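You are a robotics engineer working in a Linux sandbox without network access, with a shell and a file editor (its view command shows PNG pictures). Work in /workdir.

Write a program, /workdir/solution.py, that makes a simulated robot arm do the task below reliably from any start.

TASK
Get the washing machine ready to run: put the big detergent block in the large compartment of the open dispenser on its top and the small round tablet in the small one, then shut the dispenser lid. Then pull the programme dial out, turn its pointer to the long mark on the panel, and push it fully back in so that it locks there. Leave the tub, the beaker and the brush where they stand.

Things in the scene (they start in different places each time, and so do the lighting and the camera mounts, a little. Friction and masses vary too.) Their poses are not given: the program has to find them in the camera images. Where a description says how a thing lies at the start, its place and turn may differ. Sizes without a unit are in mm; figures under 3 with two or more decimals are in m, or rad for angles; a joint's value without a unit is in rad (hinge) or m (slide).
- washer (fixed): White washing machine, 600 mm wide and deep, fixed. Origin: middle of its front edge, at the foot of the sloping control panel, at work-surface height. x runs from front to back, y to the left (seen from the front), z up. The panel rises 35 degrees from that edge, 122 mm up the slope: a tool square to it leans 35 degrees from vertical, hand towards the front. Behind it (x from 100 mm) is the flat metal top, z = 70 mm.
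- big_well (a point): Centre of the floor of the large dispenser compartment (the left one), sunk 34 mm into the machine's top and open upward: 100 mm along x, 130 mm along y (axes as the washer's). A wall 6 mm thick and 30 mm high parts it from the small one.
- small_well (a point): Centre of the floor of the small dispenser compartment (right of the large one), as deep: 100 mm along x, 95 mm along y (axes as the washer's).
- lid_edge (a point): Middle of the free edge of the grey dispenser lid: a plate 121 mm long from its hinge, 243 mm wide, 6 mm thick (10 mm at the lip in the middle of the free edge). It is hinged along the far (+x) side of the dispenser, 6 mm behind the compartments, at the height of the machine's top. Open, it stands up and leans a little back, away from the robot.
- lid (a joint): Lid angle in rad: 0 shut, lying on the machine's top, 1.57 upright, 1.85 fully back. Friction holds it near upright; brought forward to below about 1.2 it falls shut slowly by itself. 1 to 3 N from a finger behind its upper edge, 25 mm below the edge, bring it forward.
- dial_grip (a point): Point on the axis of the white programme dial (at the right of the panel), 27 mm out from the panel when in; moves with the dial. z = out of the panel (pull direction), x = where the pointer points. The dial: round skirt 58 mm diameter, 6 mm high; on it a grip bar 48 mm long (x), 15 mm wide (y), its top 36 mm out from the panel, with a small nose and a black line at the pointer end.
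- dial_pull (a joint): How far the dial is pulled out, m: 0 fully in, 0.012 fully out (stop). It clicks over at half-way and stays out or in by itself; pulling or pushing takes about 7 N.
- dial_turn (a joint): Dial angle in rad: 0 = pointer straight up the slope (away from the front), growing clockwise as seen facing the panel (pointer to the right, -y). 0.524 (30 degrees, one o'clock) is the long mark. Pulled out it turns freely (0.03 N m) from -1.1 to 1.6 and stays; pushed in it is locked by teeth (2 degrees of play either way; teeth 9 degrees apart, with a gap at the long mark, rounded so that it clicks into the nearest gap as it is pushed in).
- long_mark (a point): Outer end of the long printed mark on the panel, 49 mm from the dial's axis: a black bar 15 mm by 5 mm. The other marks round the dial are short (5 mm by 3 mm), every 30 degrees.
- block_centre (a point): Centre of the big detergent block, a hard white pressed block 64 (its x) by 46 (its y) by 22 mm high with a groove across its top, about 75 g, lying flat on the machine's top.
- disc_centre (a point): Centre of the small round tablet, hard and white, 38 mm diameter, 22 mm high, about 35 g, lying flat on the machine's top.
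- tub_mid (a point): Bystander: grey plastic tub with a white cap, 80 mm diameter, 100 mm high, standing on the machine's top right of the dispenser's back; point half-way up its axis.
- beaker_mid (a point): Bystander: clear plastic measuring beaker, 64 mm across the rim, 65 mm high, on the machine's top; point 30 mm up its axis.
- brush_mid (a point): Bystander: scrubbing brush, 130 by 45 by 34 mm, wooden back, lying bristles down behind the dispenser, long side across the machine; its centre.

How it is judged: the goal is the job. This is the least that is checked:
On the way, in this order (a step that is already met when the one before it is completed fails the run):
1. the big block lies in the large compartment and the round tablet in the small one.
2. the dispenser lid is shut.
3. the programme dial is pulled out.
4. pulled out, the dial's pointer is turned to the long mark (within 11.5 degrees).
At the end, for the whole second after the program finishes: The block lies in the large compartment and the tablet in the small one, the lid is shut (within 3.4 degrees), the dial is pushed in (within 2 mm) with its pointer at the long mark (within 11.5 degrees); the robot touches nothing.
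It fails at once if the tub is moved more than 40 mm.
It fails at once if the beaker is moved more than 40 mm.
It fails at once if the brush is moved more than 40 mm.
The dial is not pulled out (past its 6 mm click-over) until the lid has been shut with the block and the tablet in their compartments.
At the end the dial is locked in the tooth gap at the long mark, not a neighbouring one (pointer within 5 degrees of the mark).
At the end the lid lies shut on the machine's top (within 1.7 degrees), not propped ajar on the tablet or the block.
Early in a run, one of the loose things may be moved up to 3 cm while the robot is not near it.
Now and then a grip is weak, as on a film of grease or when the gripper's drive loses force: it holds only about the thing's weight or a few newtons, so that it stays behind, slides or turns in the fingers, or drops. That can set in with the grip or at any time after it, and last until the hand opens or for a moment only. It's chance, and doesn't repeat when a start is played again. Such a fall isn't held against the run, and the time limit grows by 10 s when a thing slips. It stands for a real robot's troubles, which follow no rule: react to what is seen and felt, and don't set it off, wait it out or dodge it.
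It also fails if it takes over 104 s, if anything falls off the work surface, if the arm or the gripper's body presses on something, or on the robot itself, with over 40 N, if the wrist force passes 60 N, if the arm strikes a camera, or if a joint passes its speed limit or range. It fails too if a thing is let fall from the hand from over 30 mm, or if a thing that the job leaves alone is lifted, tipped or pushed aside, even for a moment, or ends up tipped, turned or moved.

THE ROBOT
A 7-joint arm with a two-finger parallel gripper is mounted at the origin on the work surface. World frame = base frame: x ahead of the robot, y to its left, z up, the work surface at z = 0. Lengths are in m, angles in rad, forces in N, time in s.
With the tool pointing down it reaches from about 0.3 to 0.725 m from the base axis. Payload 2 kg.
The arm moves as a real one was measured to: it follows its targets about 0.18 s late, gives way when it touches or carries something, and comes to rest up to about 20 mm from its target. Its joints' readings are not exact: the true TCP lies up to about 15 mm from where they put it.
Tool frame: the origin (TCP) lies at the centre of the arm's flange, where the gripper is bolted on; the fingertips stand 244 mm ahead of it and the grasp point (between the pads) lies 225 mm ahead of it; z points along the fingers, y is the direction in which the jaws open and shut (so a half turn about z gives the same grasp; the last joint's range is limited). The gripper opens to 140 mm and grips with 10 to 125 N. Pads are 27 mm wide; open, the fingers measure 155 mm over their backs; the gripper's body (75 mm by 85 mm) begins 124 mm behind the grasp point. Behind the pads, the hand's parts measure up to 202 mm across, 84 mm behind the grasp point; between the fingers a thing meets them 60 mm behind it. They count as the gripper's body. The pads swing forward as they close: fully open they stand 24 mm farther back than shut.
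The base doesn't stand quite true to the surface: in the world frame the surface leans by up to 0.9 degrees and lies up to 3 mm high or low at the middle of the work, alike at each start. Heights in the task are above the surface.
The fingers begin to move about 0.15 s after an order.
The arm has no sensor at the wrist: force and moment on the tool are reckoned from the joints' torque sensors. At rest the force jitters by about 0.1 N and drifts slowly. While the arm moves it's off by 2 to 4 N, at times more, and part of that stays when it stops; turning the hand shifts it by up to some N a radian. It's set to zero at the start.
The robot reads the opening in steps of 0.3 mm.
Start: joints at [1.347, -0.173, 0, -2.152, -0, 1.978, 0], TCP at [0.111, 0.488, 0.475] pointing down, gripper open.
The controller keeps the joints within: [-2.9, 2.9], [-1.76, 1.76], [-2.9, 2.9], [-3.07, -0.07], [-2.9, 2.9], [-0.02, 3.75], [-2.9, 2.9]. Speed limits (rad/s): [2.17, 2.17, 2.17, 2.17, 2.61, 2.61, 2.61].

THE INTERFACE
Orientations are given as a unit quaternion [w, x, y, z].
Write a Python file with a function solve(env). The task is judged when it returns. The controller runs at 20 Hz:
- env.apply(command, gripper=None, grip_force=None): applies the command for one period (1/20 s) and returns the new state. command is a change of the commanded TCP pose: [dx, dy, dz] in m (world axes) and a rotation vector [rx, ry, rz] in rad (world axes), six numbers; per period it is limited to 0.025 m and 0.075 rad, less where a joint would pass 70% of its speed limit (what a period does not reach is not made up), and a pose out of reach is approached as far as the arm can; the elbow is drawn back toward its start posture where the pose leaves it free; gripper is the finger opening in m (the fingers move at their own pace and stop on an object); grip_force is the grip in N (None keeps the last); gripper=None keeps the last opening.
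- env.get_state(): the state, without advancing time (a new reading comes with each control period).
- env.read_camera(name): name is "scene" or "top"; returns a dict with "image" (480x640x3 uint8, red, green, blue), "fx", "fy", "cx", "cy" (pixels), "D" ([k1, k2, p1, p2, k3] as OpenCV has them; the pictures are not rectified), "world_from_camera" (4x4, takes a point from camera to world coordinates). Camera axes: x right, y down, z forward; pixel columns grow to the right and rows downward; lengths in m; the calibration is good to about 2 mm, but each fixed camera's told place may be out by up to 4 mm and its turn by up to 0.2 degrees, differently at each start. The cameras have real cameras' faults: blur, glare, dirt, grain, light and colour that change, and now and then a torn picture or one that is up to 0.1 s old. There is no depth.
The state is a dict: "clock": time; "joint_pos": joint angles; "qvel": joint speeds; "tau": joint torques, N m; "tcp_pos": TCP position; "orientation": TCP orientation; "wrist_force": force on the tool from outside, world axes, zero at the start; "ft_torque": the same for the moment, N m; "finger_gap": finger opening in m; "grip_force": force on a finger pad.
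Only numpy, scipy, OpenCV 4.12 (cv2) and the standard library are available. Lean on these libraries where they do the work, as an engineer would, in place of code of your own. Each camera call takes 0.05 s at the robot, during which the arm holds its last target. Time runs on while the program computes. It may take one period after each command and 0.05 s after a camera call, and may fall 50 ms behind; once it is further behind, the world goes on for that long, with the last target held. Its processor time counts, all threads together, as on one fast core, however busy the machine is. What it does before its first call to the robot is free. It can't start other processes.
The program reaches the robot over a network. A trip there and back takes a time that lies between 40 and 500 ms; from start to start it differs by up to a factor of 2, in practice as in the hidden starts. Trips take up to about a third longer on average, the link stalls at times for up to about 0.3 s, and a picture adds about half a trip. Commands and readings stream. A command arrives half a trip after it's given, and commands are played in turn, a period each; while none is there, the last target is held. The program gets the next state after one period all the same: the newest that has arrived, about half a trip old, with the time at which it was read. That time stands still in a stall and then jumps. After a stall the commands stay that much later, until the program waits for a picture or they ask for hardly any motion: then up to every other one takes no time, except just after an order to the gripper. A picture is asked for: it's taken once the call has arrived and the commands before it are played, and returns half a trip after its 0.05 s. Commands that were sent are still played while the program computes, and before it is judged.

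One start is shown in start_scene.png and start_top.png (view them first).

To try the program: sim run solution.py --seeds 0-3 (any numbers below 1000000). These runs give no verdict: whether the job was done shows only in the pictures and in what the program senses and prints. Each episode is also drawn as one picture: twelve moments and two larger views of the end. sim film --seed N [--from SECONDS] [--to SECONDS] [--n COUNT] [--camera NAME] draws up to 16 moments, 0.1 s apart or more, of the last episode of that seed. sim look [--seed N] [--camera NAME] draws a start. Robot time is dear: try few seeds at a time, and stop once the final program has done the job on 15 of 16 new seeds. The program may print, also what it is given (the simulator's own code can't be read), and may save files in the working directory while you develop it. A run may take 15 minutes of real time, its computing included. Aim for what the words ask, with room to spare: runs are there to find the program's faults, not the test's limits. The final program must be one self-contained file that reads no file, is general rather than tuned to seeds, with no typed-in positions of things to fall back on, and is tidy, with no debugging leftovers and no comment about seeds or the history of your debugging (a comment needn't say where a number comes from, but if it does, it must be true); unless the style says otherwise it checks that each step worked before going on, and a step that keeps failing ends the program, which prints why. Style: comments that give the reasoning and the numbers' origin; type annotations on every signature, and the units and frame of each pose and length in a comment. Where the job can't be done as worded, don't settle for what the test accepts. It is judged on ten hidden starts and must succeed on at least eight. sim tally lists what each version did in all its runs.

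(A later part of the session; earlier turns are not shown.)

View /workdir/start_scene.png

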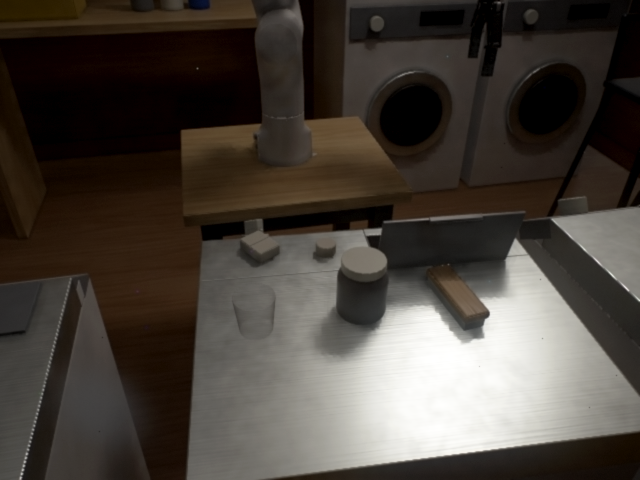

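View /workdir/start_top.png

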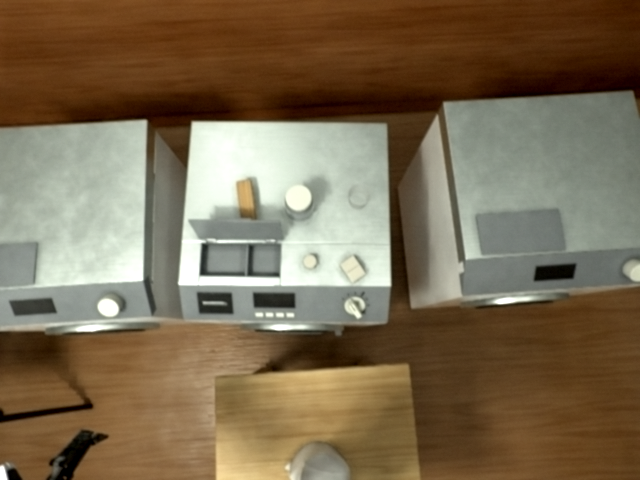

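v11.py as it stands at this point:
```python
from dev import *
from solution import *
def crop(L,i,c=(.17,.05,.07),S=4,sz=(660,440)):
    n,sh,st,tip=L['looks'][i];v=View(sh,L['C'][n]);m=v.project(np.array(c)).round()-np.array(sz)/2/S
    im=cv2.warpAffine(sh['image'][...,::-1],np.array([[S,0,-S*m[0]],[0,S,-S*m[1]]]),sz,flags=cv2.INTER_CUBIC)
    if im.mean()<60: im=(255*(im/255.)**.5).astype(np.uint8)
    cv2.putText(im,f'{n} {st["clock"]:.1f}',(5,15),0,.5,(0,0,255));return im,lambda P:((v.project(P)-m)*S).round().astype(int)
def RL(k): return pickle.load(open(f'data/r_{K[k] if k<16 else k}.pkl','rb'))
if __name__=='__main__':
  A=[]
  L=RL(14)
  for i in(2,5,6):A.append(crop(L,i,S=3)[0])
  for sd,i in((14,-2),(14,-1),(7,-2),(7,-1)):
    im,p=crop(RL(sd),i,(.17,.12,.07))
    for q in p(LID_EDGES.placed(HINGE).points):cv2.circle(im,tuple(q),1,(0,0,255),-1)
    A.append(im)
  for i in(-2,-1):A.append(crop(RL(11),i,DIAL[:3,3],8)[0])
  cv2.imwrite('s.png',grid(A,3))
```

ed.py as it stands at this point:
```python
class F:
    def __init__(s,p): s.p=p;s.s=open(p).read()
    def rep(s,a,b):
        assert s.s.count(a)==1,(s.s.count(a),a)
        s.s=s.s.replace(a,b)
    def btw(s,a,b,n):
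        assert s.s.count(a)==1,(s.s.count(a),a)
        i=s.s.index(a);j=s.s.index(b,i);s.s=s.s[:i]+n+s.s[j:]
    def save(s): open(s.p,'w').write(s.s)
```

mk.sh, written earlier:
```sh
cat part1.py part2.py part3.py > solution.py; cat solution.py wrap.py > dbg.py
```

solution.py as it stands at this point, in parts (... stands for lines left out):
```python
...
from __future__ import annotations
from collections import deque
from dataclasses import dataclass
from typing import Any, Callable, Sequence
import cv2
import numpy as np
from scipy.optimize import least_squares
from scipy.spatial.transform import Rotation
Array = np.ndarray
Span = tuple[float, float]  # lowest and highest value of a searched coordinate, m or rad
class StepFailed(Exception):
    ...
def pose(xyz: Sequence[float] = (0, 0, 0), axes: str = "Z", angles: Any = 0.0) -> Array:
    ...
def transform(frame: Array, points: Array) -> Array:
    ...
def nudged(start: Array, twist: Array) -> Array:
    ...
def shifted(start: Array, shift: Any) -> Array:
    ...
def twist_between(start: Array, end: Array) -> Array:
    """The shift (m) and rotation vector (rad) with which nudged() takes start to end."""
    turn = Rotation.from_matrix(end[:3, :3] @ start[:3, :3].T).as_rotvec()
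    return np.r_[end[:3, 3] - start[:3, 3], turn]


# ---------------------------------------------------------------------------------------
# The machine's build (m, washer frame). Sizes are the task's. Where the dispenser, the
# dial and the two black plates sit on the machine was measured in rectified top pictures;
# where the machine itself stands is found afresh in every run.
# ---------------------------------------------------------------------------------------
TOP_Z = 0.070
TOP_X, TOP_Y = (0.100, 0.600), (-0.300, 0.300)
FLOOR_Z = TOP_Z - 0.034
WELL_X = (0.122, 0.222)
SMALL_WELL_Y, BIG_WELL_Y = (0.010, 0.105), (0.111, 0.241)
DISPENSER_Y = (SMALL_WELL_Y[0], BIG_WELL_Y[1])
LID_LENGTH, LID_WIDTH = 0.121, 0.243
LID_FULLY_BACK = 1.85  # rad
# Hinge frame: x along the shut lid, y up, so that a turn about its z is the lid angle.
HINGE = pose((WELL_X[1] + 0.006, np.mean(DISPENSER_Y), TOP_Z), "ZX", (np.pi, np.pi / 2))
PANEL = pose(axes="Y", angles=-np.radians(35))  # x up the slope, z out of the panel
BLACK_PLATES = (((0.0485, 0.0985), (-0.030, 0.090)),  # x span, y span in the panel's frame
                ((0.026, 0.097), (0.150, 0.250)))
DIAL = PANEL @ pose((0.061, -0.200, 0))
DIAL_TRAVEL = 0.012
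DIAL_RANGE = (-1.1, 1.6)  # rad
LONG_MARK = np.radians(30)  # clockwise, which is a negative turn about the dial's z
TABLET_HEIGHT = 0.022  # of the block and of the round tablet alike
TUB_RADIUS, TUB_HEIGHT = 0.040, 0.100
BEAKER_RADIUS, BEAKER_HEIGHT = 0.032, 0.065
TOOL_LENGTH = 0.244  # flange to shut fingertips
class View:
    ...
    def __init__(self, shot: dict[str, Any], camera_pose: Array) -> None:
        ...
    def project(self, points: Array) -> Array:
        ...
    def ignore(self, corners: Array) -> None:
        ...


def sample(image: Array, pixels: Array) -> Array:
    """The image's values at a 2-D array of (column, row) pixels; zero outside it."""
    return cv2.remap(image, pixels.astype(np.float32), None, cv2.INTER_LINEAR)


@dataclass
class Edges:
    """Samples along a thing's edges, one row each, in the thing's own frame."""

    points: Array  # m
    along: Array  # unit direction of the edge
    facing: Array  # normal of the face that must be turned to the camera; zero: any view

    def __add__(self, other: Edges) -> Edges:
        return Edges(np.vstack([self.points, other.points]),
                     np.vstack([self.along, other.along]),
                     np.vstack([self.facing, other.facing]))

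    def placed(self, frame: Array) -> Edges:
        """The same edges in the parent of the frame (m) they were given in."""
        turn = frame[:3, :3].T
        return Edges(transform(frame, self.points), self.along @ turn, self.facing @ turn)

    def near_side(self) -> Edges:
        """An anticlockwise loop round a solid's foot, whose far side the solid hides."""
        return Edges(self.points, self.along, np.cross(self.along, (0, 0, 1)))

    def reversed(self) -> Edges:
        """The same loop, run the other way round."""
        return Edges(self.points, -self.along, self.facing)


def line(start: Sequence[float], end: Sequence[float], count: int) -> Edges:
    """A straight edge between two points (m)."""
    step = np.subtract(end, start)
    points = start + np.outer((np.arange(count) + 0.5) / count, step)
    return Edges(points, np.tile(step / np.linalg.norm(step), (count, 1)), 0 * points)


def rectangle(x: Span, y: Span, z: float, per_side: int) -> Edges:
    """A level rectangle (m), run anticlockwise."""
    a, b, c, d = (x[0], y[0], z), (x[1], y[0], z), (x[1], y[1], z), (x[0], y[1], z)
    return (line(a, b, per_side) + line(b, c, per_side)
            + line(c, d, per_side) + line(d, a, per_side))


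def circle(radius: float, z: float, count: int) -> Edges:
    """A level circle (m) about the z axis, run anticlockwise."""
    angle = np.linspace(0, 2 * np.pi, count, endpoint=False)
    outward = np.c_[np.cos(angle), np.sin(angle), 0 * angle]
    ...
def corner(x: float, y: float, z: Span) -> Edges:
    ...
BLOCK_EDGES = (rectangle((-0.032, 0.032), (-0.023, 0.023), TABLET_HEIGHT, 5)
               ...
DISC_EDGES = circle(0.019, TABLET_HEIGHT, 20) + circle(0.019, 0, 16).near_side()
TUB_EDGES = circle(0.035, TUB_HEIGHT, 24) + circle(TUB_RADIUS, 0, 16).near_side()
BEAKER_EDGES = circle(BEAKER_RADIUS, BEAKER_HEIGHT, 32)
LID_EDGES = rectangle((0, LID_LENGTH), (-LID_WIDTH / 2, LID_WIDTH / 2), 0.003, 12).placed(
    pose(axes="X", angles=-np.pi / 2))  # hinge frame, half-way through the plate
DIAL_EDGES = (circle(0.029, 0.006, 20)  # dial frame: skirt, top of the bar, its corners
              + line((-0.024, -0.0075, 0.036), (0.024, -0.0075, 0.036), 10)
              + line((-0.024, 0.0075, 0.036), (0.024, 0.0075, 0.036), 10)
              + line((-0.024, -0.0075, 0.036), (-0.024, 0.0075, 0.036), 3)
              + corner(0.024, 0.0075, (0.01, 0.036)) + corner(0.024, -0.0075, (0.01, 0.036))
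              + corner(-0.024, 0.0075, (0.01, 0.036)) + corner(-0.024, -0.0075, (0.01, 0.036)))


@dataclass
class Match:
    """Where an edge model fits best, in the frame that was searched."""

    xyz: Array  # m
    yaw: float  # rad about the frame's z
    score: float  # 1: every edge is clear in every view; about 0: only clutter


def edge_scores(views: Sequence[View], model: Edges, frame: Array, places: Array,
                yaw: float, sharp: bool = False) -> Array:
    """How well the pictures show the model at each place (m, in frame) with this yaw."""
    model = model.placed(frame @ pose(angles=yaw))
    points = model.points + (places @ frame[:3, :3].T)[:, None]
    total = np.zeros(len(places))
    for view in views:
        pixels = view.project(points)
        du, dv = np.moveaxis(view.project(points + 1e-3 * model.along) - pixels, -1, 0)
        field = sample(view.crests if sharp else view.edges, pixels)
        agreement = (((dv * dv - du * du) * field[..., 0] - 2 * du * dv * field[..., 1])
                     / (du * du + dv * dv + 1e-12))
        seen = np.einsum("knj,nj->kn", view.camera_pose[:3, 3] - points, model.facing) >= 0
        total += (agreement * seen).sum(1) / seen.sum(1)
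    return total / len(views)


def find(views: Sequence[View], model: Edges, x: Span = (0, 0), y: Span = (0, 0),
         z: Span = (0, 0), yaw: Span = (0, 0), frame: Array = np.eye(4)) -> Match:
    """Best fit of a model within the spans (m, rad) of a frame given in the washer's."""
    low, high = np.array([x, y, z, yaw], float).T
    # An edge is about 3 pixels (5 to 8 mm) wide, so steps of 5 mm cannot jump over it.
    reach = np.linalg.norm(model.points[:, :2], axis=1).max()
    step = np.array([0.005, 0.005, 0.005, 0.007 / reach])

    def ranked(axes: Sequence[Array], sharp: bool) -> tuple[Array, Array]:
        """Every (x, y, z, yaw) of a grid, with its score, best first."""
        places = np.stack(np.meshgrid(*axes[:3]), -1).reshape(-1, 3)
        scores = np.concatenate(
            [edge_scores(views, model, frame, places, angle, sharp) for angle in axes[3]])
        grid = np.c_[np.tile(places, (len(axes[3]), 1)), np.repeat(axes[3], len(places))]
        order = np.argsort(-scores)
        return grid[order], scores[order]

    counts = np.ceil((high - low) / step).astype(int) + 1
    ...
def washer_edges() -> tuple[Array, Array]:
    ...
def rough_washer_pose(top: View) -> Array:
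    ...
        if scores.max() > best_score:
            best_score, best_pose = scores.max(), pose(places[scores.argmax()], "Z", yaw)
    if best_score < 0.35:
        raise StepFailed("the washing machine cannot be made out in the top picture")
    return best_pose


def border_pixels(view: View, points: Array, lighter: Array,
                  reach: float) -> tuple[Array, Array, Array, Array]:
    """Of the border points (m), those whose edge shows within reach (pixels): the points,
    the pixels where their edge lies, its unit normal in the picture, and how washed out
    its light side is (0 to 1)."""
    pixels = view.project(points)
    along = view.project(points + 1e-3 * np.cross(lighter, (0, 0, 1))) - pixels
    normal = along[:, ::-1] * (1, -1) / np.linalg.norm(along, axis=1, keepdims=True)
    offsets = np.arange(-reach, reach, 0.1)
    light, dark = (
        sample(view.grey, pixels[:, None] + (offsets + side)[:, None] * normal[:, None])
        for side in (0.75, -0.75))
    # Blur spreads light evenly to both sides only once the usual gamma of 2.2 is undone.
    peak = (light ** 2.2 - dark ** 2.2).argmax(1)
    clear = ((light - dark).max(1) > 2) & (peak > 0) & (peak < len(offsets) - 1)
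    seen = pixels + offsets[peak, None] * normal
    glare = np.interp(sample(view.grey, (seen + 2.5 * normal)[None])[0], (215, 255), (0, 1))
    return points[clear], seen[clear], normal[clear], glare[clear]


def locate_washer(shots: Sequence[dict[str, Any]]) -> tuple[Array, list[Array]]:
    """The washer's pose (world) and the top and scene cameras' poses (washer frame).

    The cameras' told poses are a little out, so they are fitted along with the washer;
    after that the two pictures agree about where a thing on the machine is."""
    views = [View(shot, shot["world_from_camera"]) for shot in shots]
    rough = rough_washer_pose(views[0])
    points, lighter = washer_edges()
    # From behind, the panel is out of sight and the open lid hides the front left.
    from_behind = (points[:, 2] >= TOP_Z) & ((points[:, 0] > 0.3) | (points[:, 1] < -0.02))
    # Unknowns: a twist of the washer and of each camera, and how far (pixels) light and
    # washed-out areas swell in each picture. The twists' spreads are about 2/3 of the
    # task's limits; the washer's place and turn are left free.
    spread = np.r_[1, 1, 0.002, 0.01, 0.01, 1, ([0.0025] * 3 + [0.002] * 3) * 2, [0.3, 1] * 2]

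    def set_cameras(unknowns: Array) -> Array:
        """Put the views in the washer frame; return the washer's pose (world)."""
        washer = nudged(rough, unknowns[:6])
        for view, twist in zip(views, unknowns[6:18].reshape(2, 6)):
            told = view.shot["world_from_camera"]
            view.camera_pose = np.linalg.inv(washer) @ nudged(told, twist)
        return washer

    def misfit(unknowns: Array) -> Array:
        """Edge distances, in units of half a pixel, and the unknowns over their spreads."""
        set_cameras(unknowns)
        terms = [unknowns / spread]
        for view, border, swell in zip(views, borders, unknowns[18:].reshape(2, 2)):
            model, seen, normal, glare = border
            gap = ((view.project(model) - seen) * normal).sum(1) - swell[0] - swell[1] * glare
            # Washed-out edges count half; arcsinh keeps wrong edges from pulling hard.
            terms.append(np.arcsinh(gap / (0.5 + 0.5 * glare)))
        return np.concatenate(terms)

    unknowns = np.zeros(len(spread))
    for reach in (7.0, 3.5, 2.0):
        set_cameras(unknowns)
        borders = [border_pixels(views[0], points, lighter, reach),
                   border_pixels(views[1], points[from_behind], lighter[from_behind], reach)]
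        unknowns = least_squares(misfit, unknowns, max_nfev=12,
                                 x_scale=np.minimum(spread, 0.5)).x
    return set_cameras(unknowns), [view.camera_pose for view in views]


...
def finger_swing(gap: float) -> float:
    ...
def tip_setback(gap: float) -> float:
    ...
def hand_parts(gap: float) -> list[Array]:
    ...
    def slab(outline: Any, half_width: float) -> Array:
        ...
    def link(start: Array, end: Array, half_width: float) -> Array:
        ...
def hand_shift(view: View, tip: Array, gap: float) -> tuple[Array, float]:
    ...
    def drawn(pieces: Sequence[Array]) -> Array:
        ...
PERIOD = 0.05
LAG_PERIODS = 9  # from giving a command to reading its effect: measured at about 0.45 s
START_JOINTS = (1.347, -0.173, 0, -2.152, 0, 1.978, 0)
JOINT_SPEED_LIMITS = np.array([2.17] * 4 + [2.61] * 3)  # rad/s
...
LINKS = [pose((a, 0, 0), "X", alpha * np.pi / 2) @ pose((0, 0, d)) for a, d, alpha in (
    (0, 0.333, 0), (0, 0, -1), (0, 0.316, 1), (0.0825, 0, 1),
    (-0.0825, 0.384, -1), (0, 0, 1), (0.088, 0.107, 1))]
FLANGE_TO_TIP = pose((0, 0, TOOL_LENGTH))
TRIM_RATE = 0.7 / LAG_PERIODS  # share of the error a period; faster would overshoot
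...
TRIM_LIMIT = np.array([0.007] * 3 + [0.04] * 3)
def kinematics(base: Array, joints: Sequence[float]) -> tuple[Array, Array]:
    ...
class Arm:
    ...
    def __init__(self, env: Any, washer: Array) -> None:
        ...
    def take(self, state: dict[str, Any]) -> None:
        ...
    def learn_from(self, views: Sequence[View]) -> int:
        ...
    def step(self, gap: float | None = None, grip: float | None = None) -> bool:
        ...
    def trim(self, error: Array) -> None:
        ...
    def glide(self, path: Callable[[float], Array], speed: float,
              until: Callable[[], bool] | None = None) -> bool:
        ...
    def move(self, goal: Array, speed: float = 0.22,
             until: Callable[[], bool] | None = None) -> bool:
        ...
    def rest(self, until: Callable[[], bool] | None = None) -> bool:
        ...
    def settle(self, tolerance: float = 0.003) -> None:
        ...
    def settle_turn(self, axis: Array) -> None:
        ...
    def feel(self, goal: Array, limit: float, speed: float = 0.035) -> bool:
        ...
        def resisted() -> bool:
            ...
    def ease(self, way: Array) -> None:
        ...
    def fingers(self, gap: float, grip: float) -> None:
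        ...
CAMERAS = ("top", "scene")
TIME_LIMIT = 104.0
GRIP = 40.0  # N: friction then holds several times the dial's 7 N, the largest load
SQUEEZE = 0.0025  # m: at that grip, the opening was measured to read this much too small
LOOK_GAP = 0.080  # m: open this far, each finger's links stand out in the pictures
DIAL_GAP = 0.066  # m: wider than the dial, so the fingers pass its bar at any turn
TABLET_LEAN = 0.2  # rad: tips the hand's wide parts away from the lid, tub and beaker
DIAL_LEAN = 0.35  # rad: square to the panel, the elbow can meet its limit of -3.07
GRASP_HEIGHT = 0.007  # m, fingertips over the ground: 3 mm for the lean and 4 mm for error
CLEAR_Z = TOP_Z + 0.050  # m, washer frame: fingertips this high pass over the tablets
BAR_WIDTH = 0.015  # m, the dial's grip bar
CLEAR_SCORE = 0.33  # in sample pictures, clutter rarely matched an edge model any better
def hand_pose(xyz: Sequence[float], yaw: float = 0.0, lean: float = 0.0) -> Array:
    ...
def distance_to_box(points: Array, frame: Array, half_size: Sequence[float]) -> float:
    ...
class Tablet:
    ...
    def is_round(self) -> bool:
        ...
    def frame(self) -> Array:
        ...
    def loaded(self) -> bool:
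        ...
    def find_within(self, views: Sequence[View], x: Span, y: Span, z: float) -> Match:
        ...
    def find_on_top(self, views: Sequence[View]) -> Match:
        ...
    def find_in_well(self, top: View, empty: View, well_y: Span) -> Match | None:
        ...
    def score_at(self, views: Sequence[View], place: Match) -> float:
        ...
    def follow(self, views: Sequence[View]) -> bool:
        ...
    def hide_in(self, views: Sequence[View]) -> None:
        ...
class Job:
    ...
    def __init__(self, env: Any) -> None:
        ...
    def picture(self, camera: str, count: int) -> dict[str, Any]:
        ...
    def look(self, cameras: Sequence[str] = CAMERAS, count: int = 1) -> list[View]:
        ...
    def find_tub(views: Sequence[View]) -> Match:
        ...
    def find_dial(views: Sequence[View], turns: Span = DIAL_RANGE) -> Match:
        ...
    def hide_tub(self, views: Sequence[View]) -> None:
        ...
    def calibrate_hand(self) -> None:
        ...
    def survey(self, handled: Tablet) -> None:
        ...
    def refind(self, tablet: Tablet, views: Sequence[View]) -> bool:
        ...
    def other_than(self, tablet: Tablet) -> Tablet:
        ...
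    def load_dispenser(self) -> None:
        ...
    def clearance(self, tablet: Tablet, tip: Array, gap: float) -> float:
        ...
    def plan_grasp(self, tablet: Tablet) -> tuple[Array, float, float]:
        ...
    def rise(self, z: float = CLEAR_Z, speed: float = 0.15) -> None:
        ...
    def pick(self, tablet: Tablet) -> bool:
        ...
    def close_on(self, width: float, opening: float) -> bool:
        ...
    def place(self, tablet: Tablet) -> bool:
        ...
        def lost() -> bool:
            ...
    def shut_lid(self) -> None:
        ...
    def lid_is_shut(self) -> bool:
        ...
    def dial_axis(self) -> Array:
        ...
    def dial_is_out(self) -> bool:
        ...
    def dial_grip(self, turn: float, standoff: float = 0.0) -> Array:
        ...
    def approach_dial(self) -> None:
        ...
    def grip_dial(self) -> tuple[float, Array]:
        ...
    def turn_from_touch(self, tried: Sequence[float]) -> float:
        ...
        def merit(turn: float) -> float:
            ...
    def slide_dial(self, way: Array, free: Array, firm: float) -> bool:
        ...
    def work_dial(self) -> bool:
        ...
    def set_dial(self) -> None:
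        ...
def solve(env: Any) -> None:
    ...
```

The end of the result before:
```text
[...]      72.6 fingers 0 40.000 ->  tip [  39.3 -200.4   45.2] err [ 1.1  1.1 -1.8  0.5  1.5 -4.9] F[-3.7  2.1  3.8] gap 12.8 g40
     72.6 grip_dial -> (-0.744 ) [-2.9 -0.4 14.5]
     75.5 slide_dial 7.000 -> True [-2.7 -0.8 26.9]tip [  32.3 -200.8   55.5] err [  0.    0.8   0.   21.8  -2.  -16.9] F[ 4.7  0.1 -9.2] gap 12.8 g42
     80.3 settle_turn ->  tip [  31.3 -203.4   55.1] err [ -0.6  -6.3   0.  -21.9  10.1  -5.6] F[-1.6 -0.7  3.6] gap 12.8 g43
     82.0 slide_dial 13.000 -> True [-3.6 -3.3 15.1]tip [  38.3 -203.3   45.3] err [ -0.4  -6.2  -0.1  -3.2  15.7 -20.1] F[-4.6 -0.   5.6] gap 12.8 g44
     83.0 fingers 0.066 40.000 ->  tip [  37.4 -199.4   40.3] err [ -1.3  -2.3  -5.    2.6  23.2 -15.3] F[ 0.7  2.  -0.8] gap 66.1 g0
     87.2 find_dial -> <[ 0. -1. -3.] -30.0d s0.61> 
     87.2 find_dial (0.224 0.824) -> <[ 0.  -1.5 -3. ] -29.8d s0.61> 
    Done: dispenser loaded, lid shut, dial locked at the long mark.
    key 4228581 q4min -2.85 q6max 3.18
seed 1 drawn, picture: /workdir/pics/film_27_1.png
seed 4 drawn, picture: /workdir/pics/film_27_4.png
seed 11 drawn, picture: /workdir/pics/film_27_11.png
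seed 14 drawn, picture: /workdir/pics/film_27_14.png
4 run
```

```bash
cd /workdir; export OMP_NUM_THREADS=1 OPENBLAS_NUM_THREADS=1; cat > v14.py <<'E'
from v11 import *
import solution as S
np.set_printoptions(suppress=True,linewidth=200,precision=1)
D=np.linalg.inv(DIAL)
for sd,a,b in((1,60.3,63),(4,58.8,61.3),(11,63.6,66.7),(14,80,82.2)):
  print(sd,' '.join('%.0f:%.1f:%.0fN'%((T:=D@s[1])[2,3]*1e3,-np.degrees(np.arctan2(T[0,1],-T[1,1])),s[4]@DIAL[:3,2]) for s in RL(sd)['steps'][::3] if a<s[0]['clock']<b))
A=[]
for sd in(1,4,14):
    L=RL(sd);P,N=washer_edges()
    for i in(0,1):
        im,p=crop(L,i,(.3,0,.07) if i==0 else (.4,-.04,.07),2.6 if i==0 else 1.7,(800,600))
        n,sh,_,_=L['looks'][i];v=View(sh,L['C'][n])
        for q in p(np.vstack([P,line((.222,-.3,.07),(.222,0,.07),12).points])):cv2.circle(im,tuple(q),1,(0,0,255),-1)
        A.append(im)
    n=len(L['looks']);B=[]
    for i in(n-2,n-1):
        im,p=crop(L,i,transform(DIAL,np.array([0,0,.015])),7,(400,300))
        if i==n-2:
          for q in p(DIAL_EDGES.placed(DIAL@pose((.0015,-.0005,0),'Z',-LONG_MARK)).points[:43]):cv2.circle(im,tuple(q),1,(0,0,255),-1)
        B.append(im)
    A.append(np.vstack(B))
cv2.imwrite('t.png',grid(A,3))
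E
python3 v14.py
```

View /workdir/t.png

```text
1 29:29.3:3N 29:29.6:3N 29:29.9:3N 29:30.2:3N 29:30.4:4N 29:30.6:6N 29:30.8:8N 28:31.0:8N 26:31.2:7N 23:31.4:3N 17:31.6:-0N 17:31.8:9N 17:31.8:10N 17:32.0:11N 17:32.1:14N 17:32.2:17N 17:32.3:18N 17:32.4:20N
4 28:29.1:2N 28:29.6:2N 28:30.0:2N 28:30.3:2N 28:30.6:3N 28:30.9:4N 28:31.1:5N 27:31.3:4N 24:31.6:3N 21:31.8:0N 16:32.0:-3N 16:32.2:7N 16:32.2:8N 16:32.3:10N 16:32.3:13N 16:32.3:16N 16:32.4:18N
11 28:30.1:3N 28:30.6:3N 28:31.0:3N 28:31.1:4N 28:31.2:5N 28:31.3:6N 28:31.4:8N 27:31.5:7N 24:31.6:6N 20:31.8:2N 16:32.0:6N 16:32.1:9N 16:32.1:10N 16:32.1:11N 16:32.1:12N 16:32.1:13N 16:32.1:15N 16:32.1:16N 16:32.1:18N
14 27:29.6:4N 27:29.7:4N 27:29.8:4N 27:29.9:4N 27:30.0:5N 27:30.1:5N 25:30.3:6N 24:30.4:4N 19:30.6:0N 15:30.7:19N 15:30.8:7N 15:30.8:7N 15:30.8:8N
```

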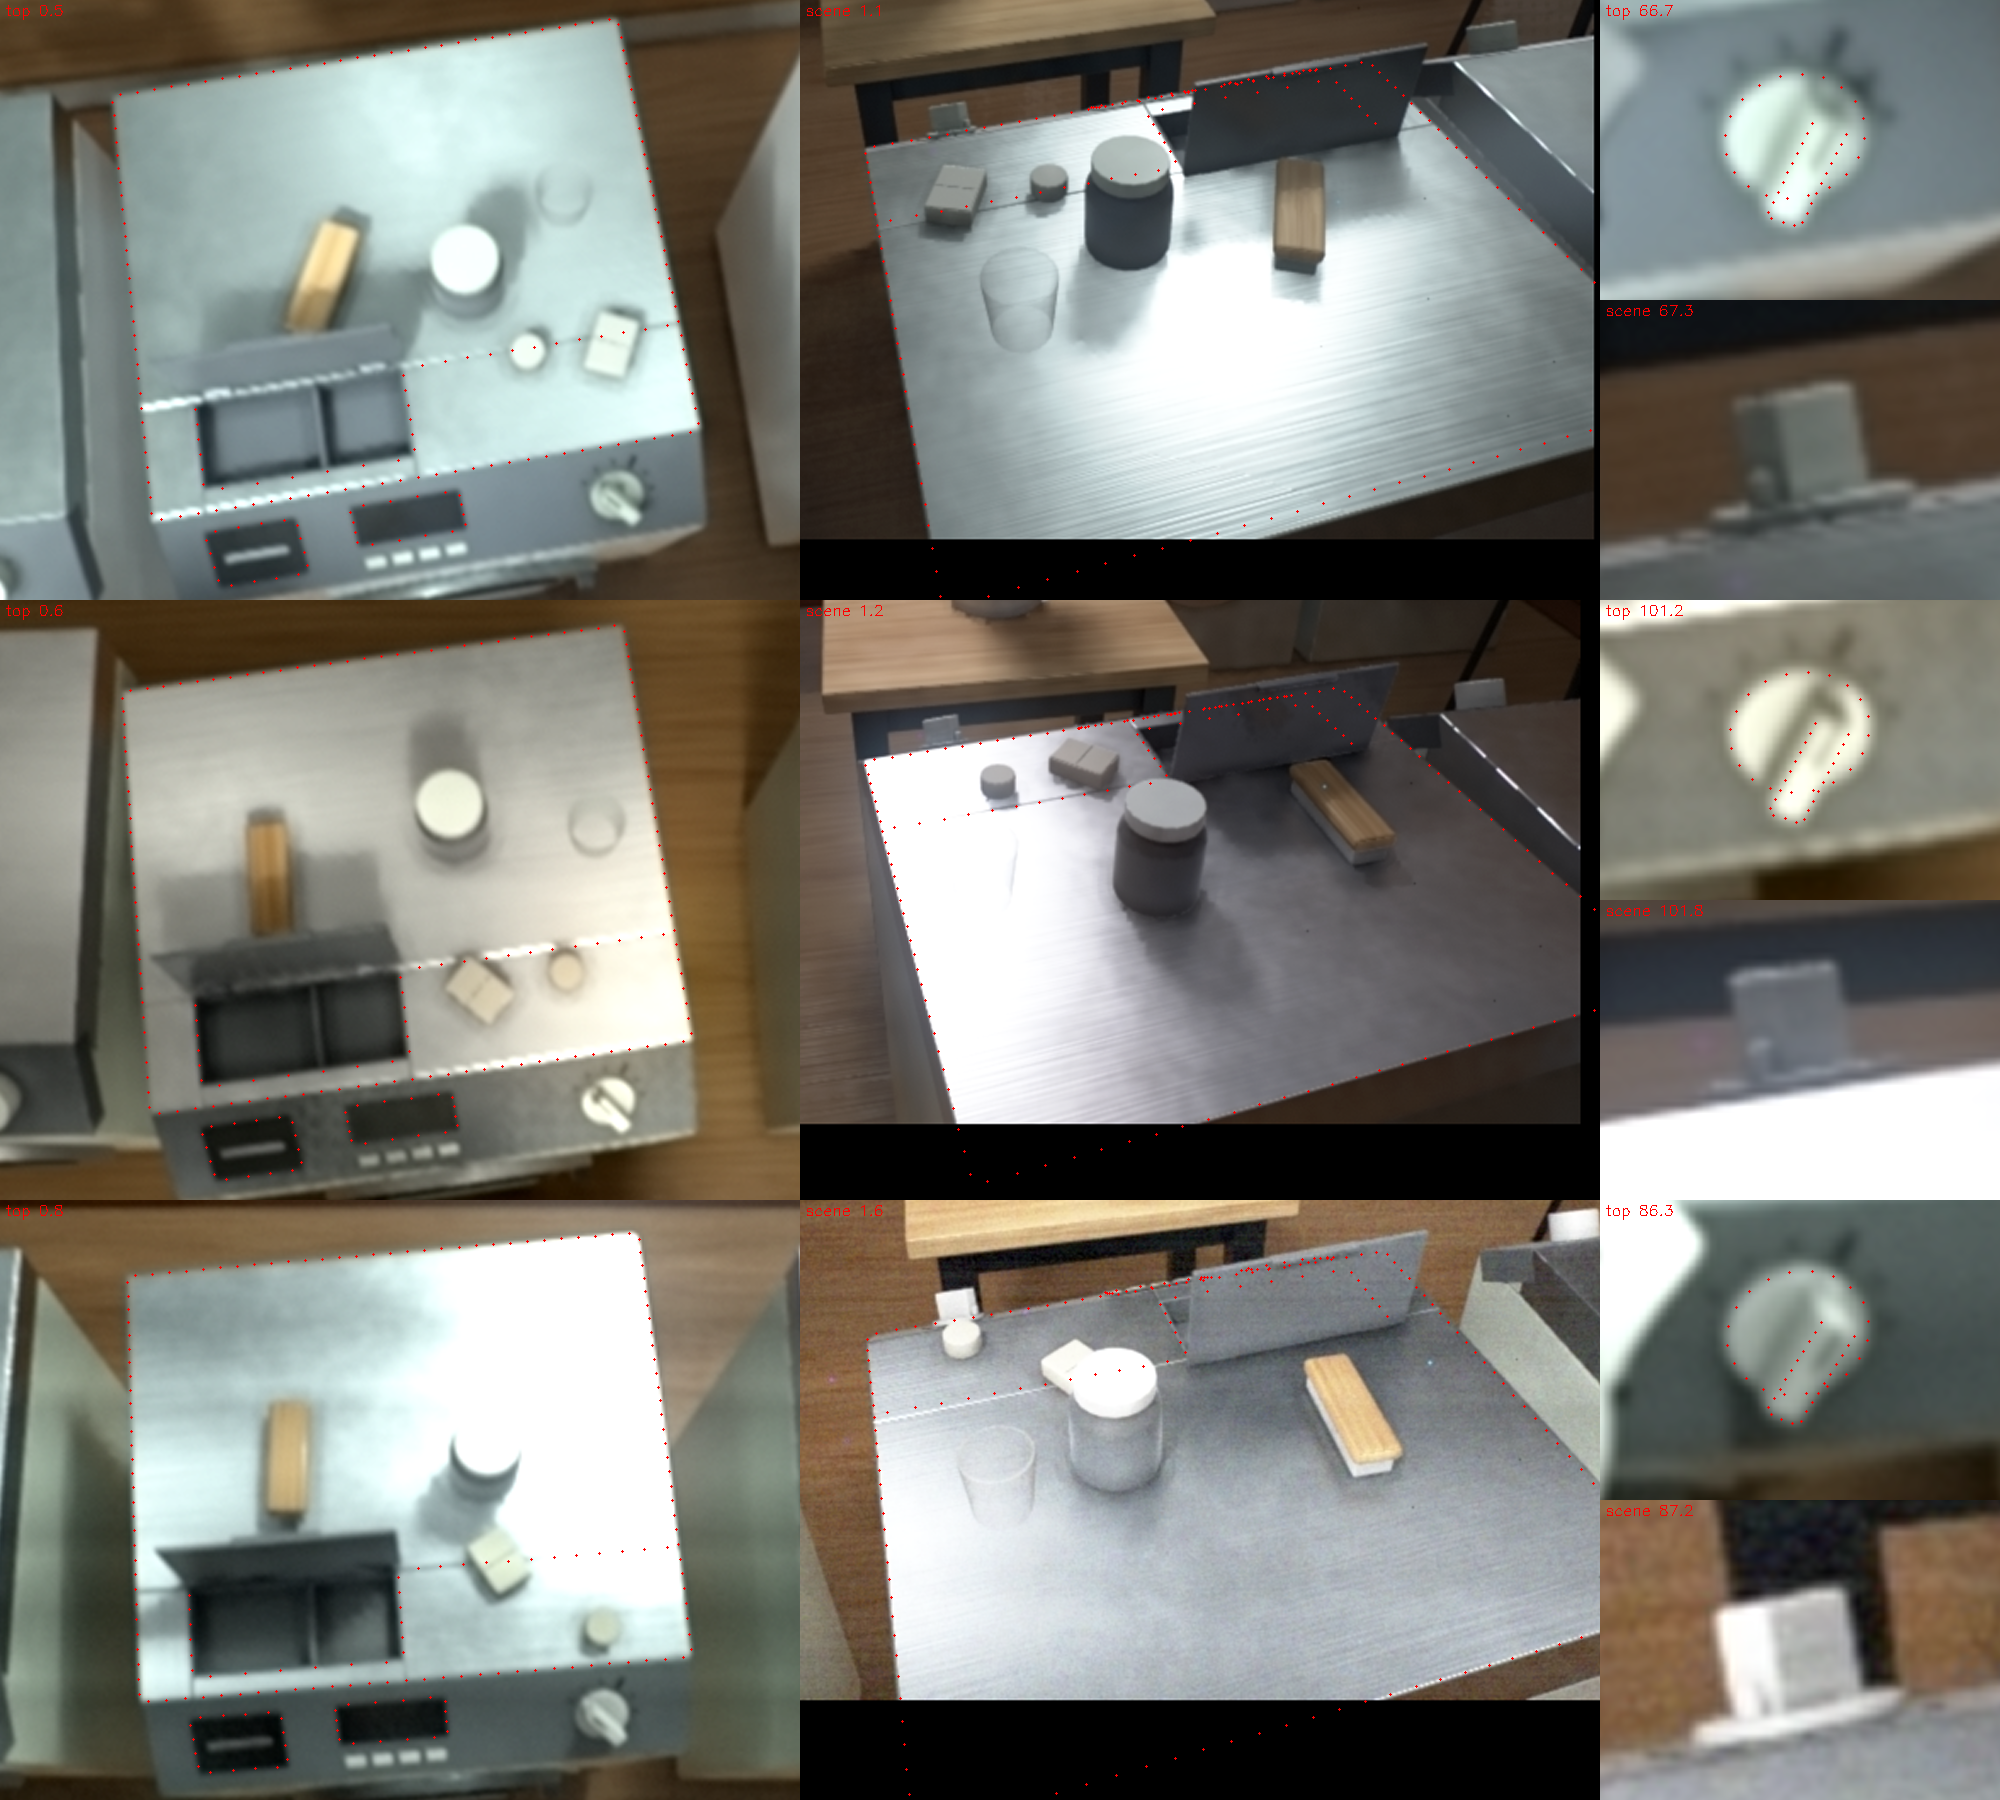

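```bash
cd /workdir; export OMP_NUM_THREADS=1 OPENBLAS_NUM_THREADS=1; cp solution.py old.py; python3 - <<'E'
from ed import F
f=F('part1.py')
f.btw("def border_pixels","def locate_washer",'''@dataclass
class Border:
    """Points of the machine's model, paired with where a picture shows their edge."""

    points: Array  # m, washer frame
    pixels: Array
    normal: Array  # unit vector across the edge in the picture, to its lighter side
    swell: Array  # per point: whether it has a lighter side, and how washed out that is (0..1)


def trace_border(view: View, points: Array, lighter: Array, reach: float,
                 seam: bool = False) -> Border:
    """Find the edges of model points (m) within reach (pixels), leaving out unclear ones.
    A seam is a thin line, lighter or darker than the metal on both its sides."""
    pixels = view.project(points)
    along = view.project(points + 1e-3 * np.cross(lighter, (0, 0, 1))) - pixels
    normal = along[:, ::-1] * (1, -1) / np.linalg.norm(along, axis=1, keepdims=True)
    offsets = np.arange(-reach, reach, 0.1)

    def grey(side: float) -> Array:
        """Brightness across each point's edge, moved `side` pixels to the lighter side."""
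        return sample(view.grey, pixels[:, None] + (offsets + side)[:, None] * normal[:, None])

    if seam:
        contrast = np.abs(grey(0) - np.median([grey(-2), grey(0), grey(2)], axis=0))
        peak = contrast.argmax(1)
    else:
        contrast = grey(0.75) - grey(-0.75)
        # Blur spreads light evenly to both sides only once the usual gamma of 2.2 is undone.
        peak = (grey(0.75) ** 2.2 - grey(-0.75) ** 2.2).argmax(1)
    seen = pixels + offsets[peak, None] * normal
    inside = ((seen > 3) & (seen < np.array(view.grey.shape[::-1]) - 4)).all(1)
    clear = inside & (contrast.max(1) > 2) & (peak > 0) & (peak < len(offsets) - 1)
    glare = np.interp(sample(view.grey, (seen + 2.5 * normal)[None])[0], (215, 255), (0, 1))
    swell = np.c_[np.ones(len(points)), glare] * (not seam)
    return Border(points[clear], seen[clear], normal[clear], swell[clear])


''')
f.btw("    # From behind, the panel","    # Unknowns",'''    # From behind, the open lid hides the front left, and the panel is seen edge-on, which
    # smears the top's front edge. The seam in line with the dispenser's back stands in.
    x, y = points[:, :2].T
    from_behind = (x > 0.3) | ((x > TOP_X[0] + 0.005) & (y < -0.02))
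    seam = line((WELL_X[1], TOP_Y[0], TOP_Z), (WELL_X[1], 0, TOP_Z), 24).points
    backward = np.tile((1.0, 0, 0), (len(seam), 1))
''')
f.btw("        for view, border, swell in zip","        return np.concatenate(terms)",'''        for view, traced, swell in zip(views, borders, unknowns[18:].reshape(2, 2)):
            for border in traced:
                gap = ((view.project(border.points) - border.pixels) * border.normal).sum(1)
                # Washed-out edges count half; arcsinh keeps wrong edges from pulling hard.
                terms.append(np.arcsinh((gap - border.swell @ swell)
                                        / (0.5 + 0.5 * border.swell[:, 1])))
''')
f.btw("    for reach in (7.0","        unknowns = least",'''    for reach in (7.0, 4.0, 2.5, 1.5):
        set_cameras(unknowns)
        # The scene camera is about twice as near, so it needs twice the reach.
        borders = [(trace_border(view, points[shown], lighter[shown], scale * reach),
                    trace_border(view, seam, backward, reach, seam=True))
                   for view, shown, scale in zip(views, (slice(None), from_behind), (1, 2))]
''')
f.rep("pose((0.061, -0.200, 0))","pose((0.062, -0.200, 0))")
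f.save()
E
sh mk.sh; cat > v15.py <<'E'
from v11 import *
import old,solution,time
np.set_printoptions(suppress=True,linewidth=200,precision=2)
SH=[[dict(d[n][0],image=np.median([c['image'] for c in d[n][:3]],0)) for n in('top','scene')] for d in map(load,range(16))]
for m in(old,solution):
    R=[]
    for sh in SH:
        W,C=m.locate_washer(sh);V=[m.View(a,c) for a,c in zip(sh,C)]
        b=m.find(V,m.BLOCK_EDGES,(.13,.25),(-.25,-.05),(.07,.07),(-.9,.9))
        b=m.find(V,m.BLOCK_EDGES,*[(v-.008,v+.008) for v in b.xyz],(b.yaw-.1,b.yaw+.1));d=m.Job.find_dial(V)
        R.append([*m.Rotation.from_matrix(W[:3,:3]).as_rotvec(degrees=True)[:2],-m.transform(np.linalg.inv(W),np.array([.58,-.1,0]))[2]*1e3,b.xyz[2]*1e3-70,b.score,*d.xyz*1e3,d.score,-np.degrees(d.yaw)])
    R=np.array(R);print(R.mean(0),R.std(0))
print(R)
for sd in(1,4,11,14):
    L=RL(sd);W,C=locate_washer([l[1] for l in L['looks'][:2]]);V=[View(l[1],c) for l,c in zip(L['looks'][-2:],C)]
    for t in(DIAL_RANGE,(.22,.82)): d=Job.find_dial(V,t);print(sd,d.xyz*1e3,-np.degrees(d.yaw),d.score)
E
python3 v15.py
```

```text
[ -0.43   0.71   0.29  -1.12   0.72   1.81  -0.22   0.72   0.64 -32.24] [ 0.24  0.17  1.22  1.86  0.11  1.18  0.83  2.11  0.08 13.26]
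[ -0.44   0.7    0.51  -0.72   0.72   1.5   -0.22   1.34   0.64 -30.39] [ 0.13  0.13  0.92  1.12  0.11  1.08  0.98  1.03  0.07 12.4 ]
[[ -0.27   0.61   1.53  -0.5    0.84   0.5   -0.5    2.     0.7  -41.39]
 [ -0.28   0.51  -1.34  -0.5    0.76   2.5   -1.     2.5    0.62 -36.3 ]
 [ -0.48   0.93   1.71  -2.5    0.82  -1.    -1.    -1.5    0.72 -22.97]
 [ -0.65   0.86   1.25  -1.5    0.69   1.    -0.5    0.5    0.72 -25.73]
 [ -0.55   0.65   1.28  -0.5    0.63   2.5   -1.     2.     0.61 -29.88]
 [ -0.38   0.79  -0.1   -2.5    0.86   0.5   -1.     1.5    0.62  -7.31]
 [ -0.51   0.44   0.95  -1.     0.78   2.    -1.     2.5    0.65 -11.46]
 [ -0.5    0.84   0.73  -1.     0.79   2.    -0.5    0.5    0.7  -38.63]
 [ -0.46   0.57   0.2    0.5    0.71   3.     0.     2.5    0.58 -21.58]
 [ -0.34   0.61  -0.42  -0.5    0.58   2.     0.     1.5    0.66 -33.09]
 [ -0.24   0.75  -0.44  -2.     0.75   1.    -0.5    1.5    0.66 -37.24]
 [ -0.37   0.85  -0.62  -1.     0.54   3.     1.     2.     0.42 -21.58]
 [ -0.47   0.67   0.72   0.5    0.71   0.     0.     0.     0.67 -41.39]
 [ -0.54   0.62   1.93  -1.     0.85   1.5    0.     1.5    0.72 -24.35]
 [ -0.68   0.63   0.88   2.     0.48   1.5    3.     1.     0.66 -60.26]
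 [ -0.4    0.78  -0.16   0.     0.69   2.    -0.5    1.5    0.59 -33.09]]
1 [ 1.5 -1.5  2.5] 33.192037786889074 0.6055716540168614
1 [ 1.  -1.5  2.5] 34.14038172365733 0.6038740333523588
4 [2. 0. 2.] 24.44949211980669 0.5757870194066115
4 [2. 0. 2.] 24.064227395494576 0.5730048613136163
11 [3. 3. 2.] -48.75080549949332 0.3712481929388543
11 [ 2.5 -0.5  1.5] 31.37437857474991 0.36488570663591
14 [ 2.  -0.5  1.5] 28.59849684316782 0.7037623412223674
14 [ 1.  -0.5  1. ] 28.21323211885571 0.7146203279686398
```

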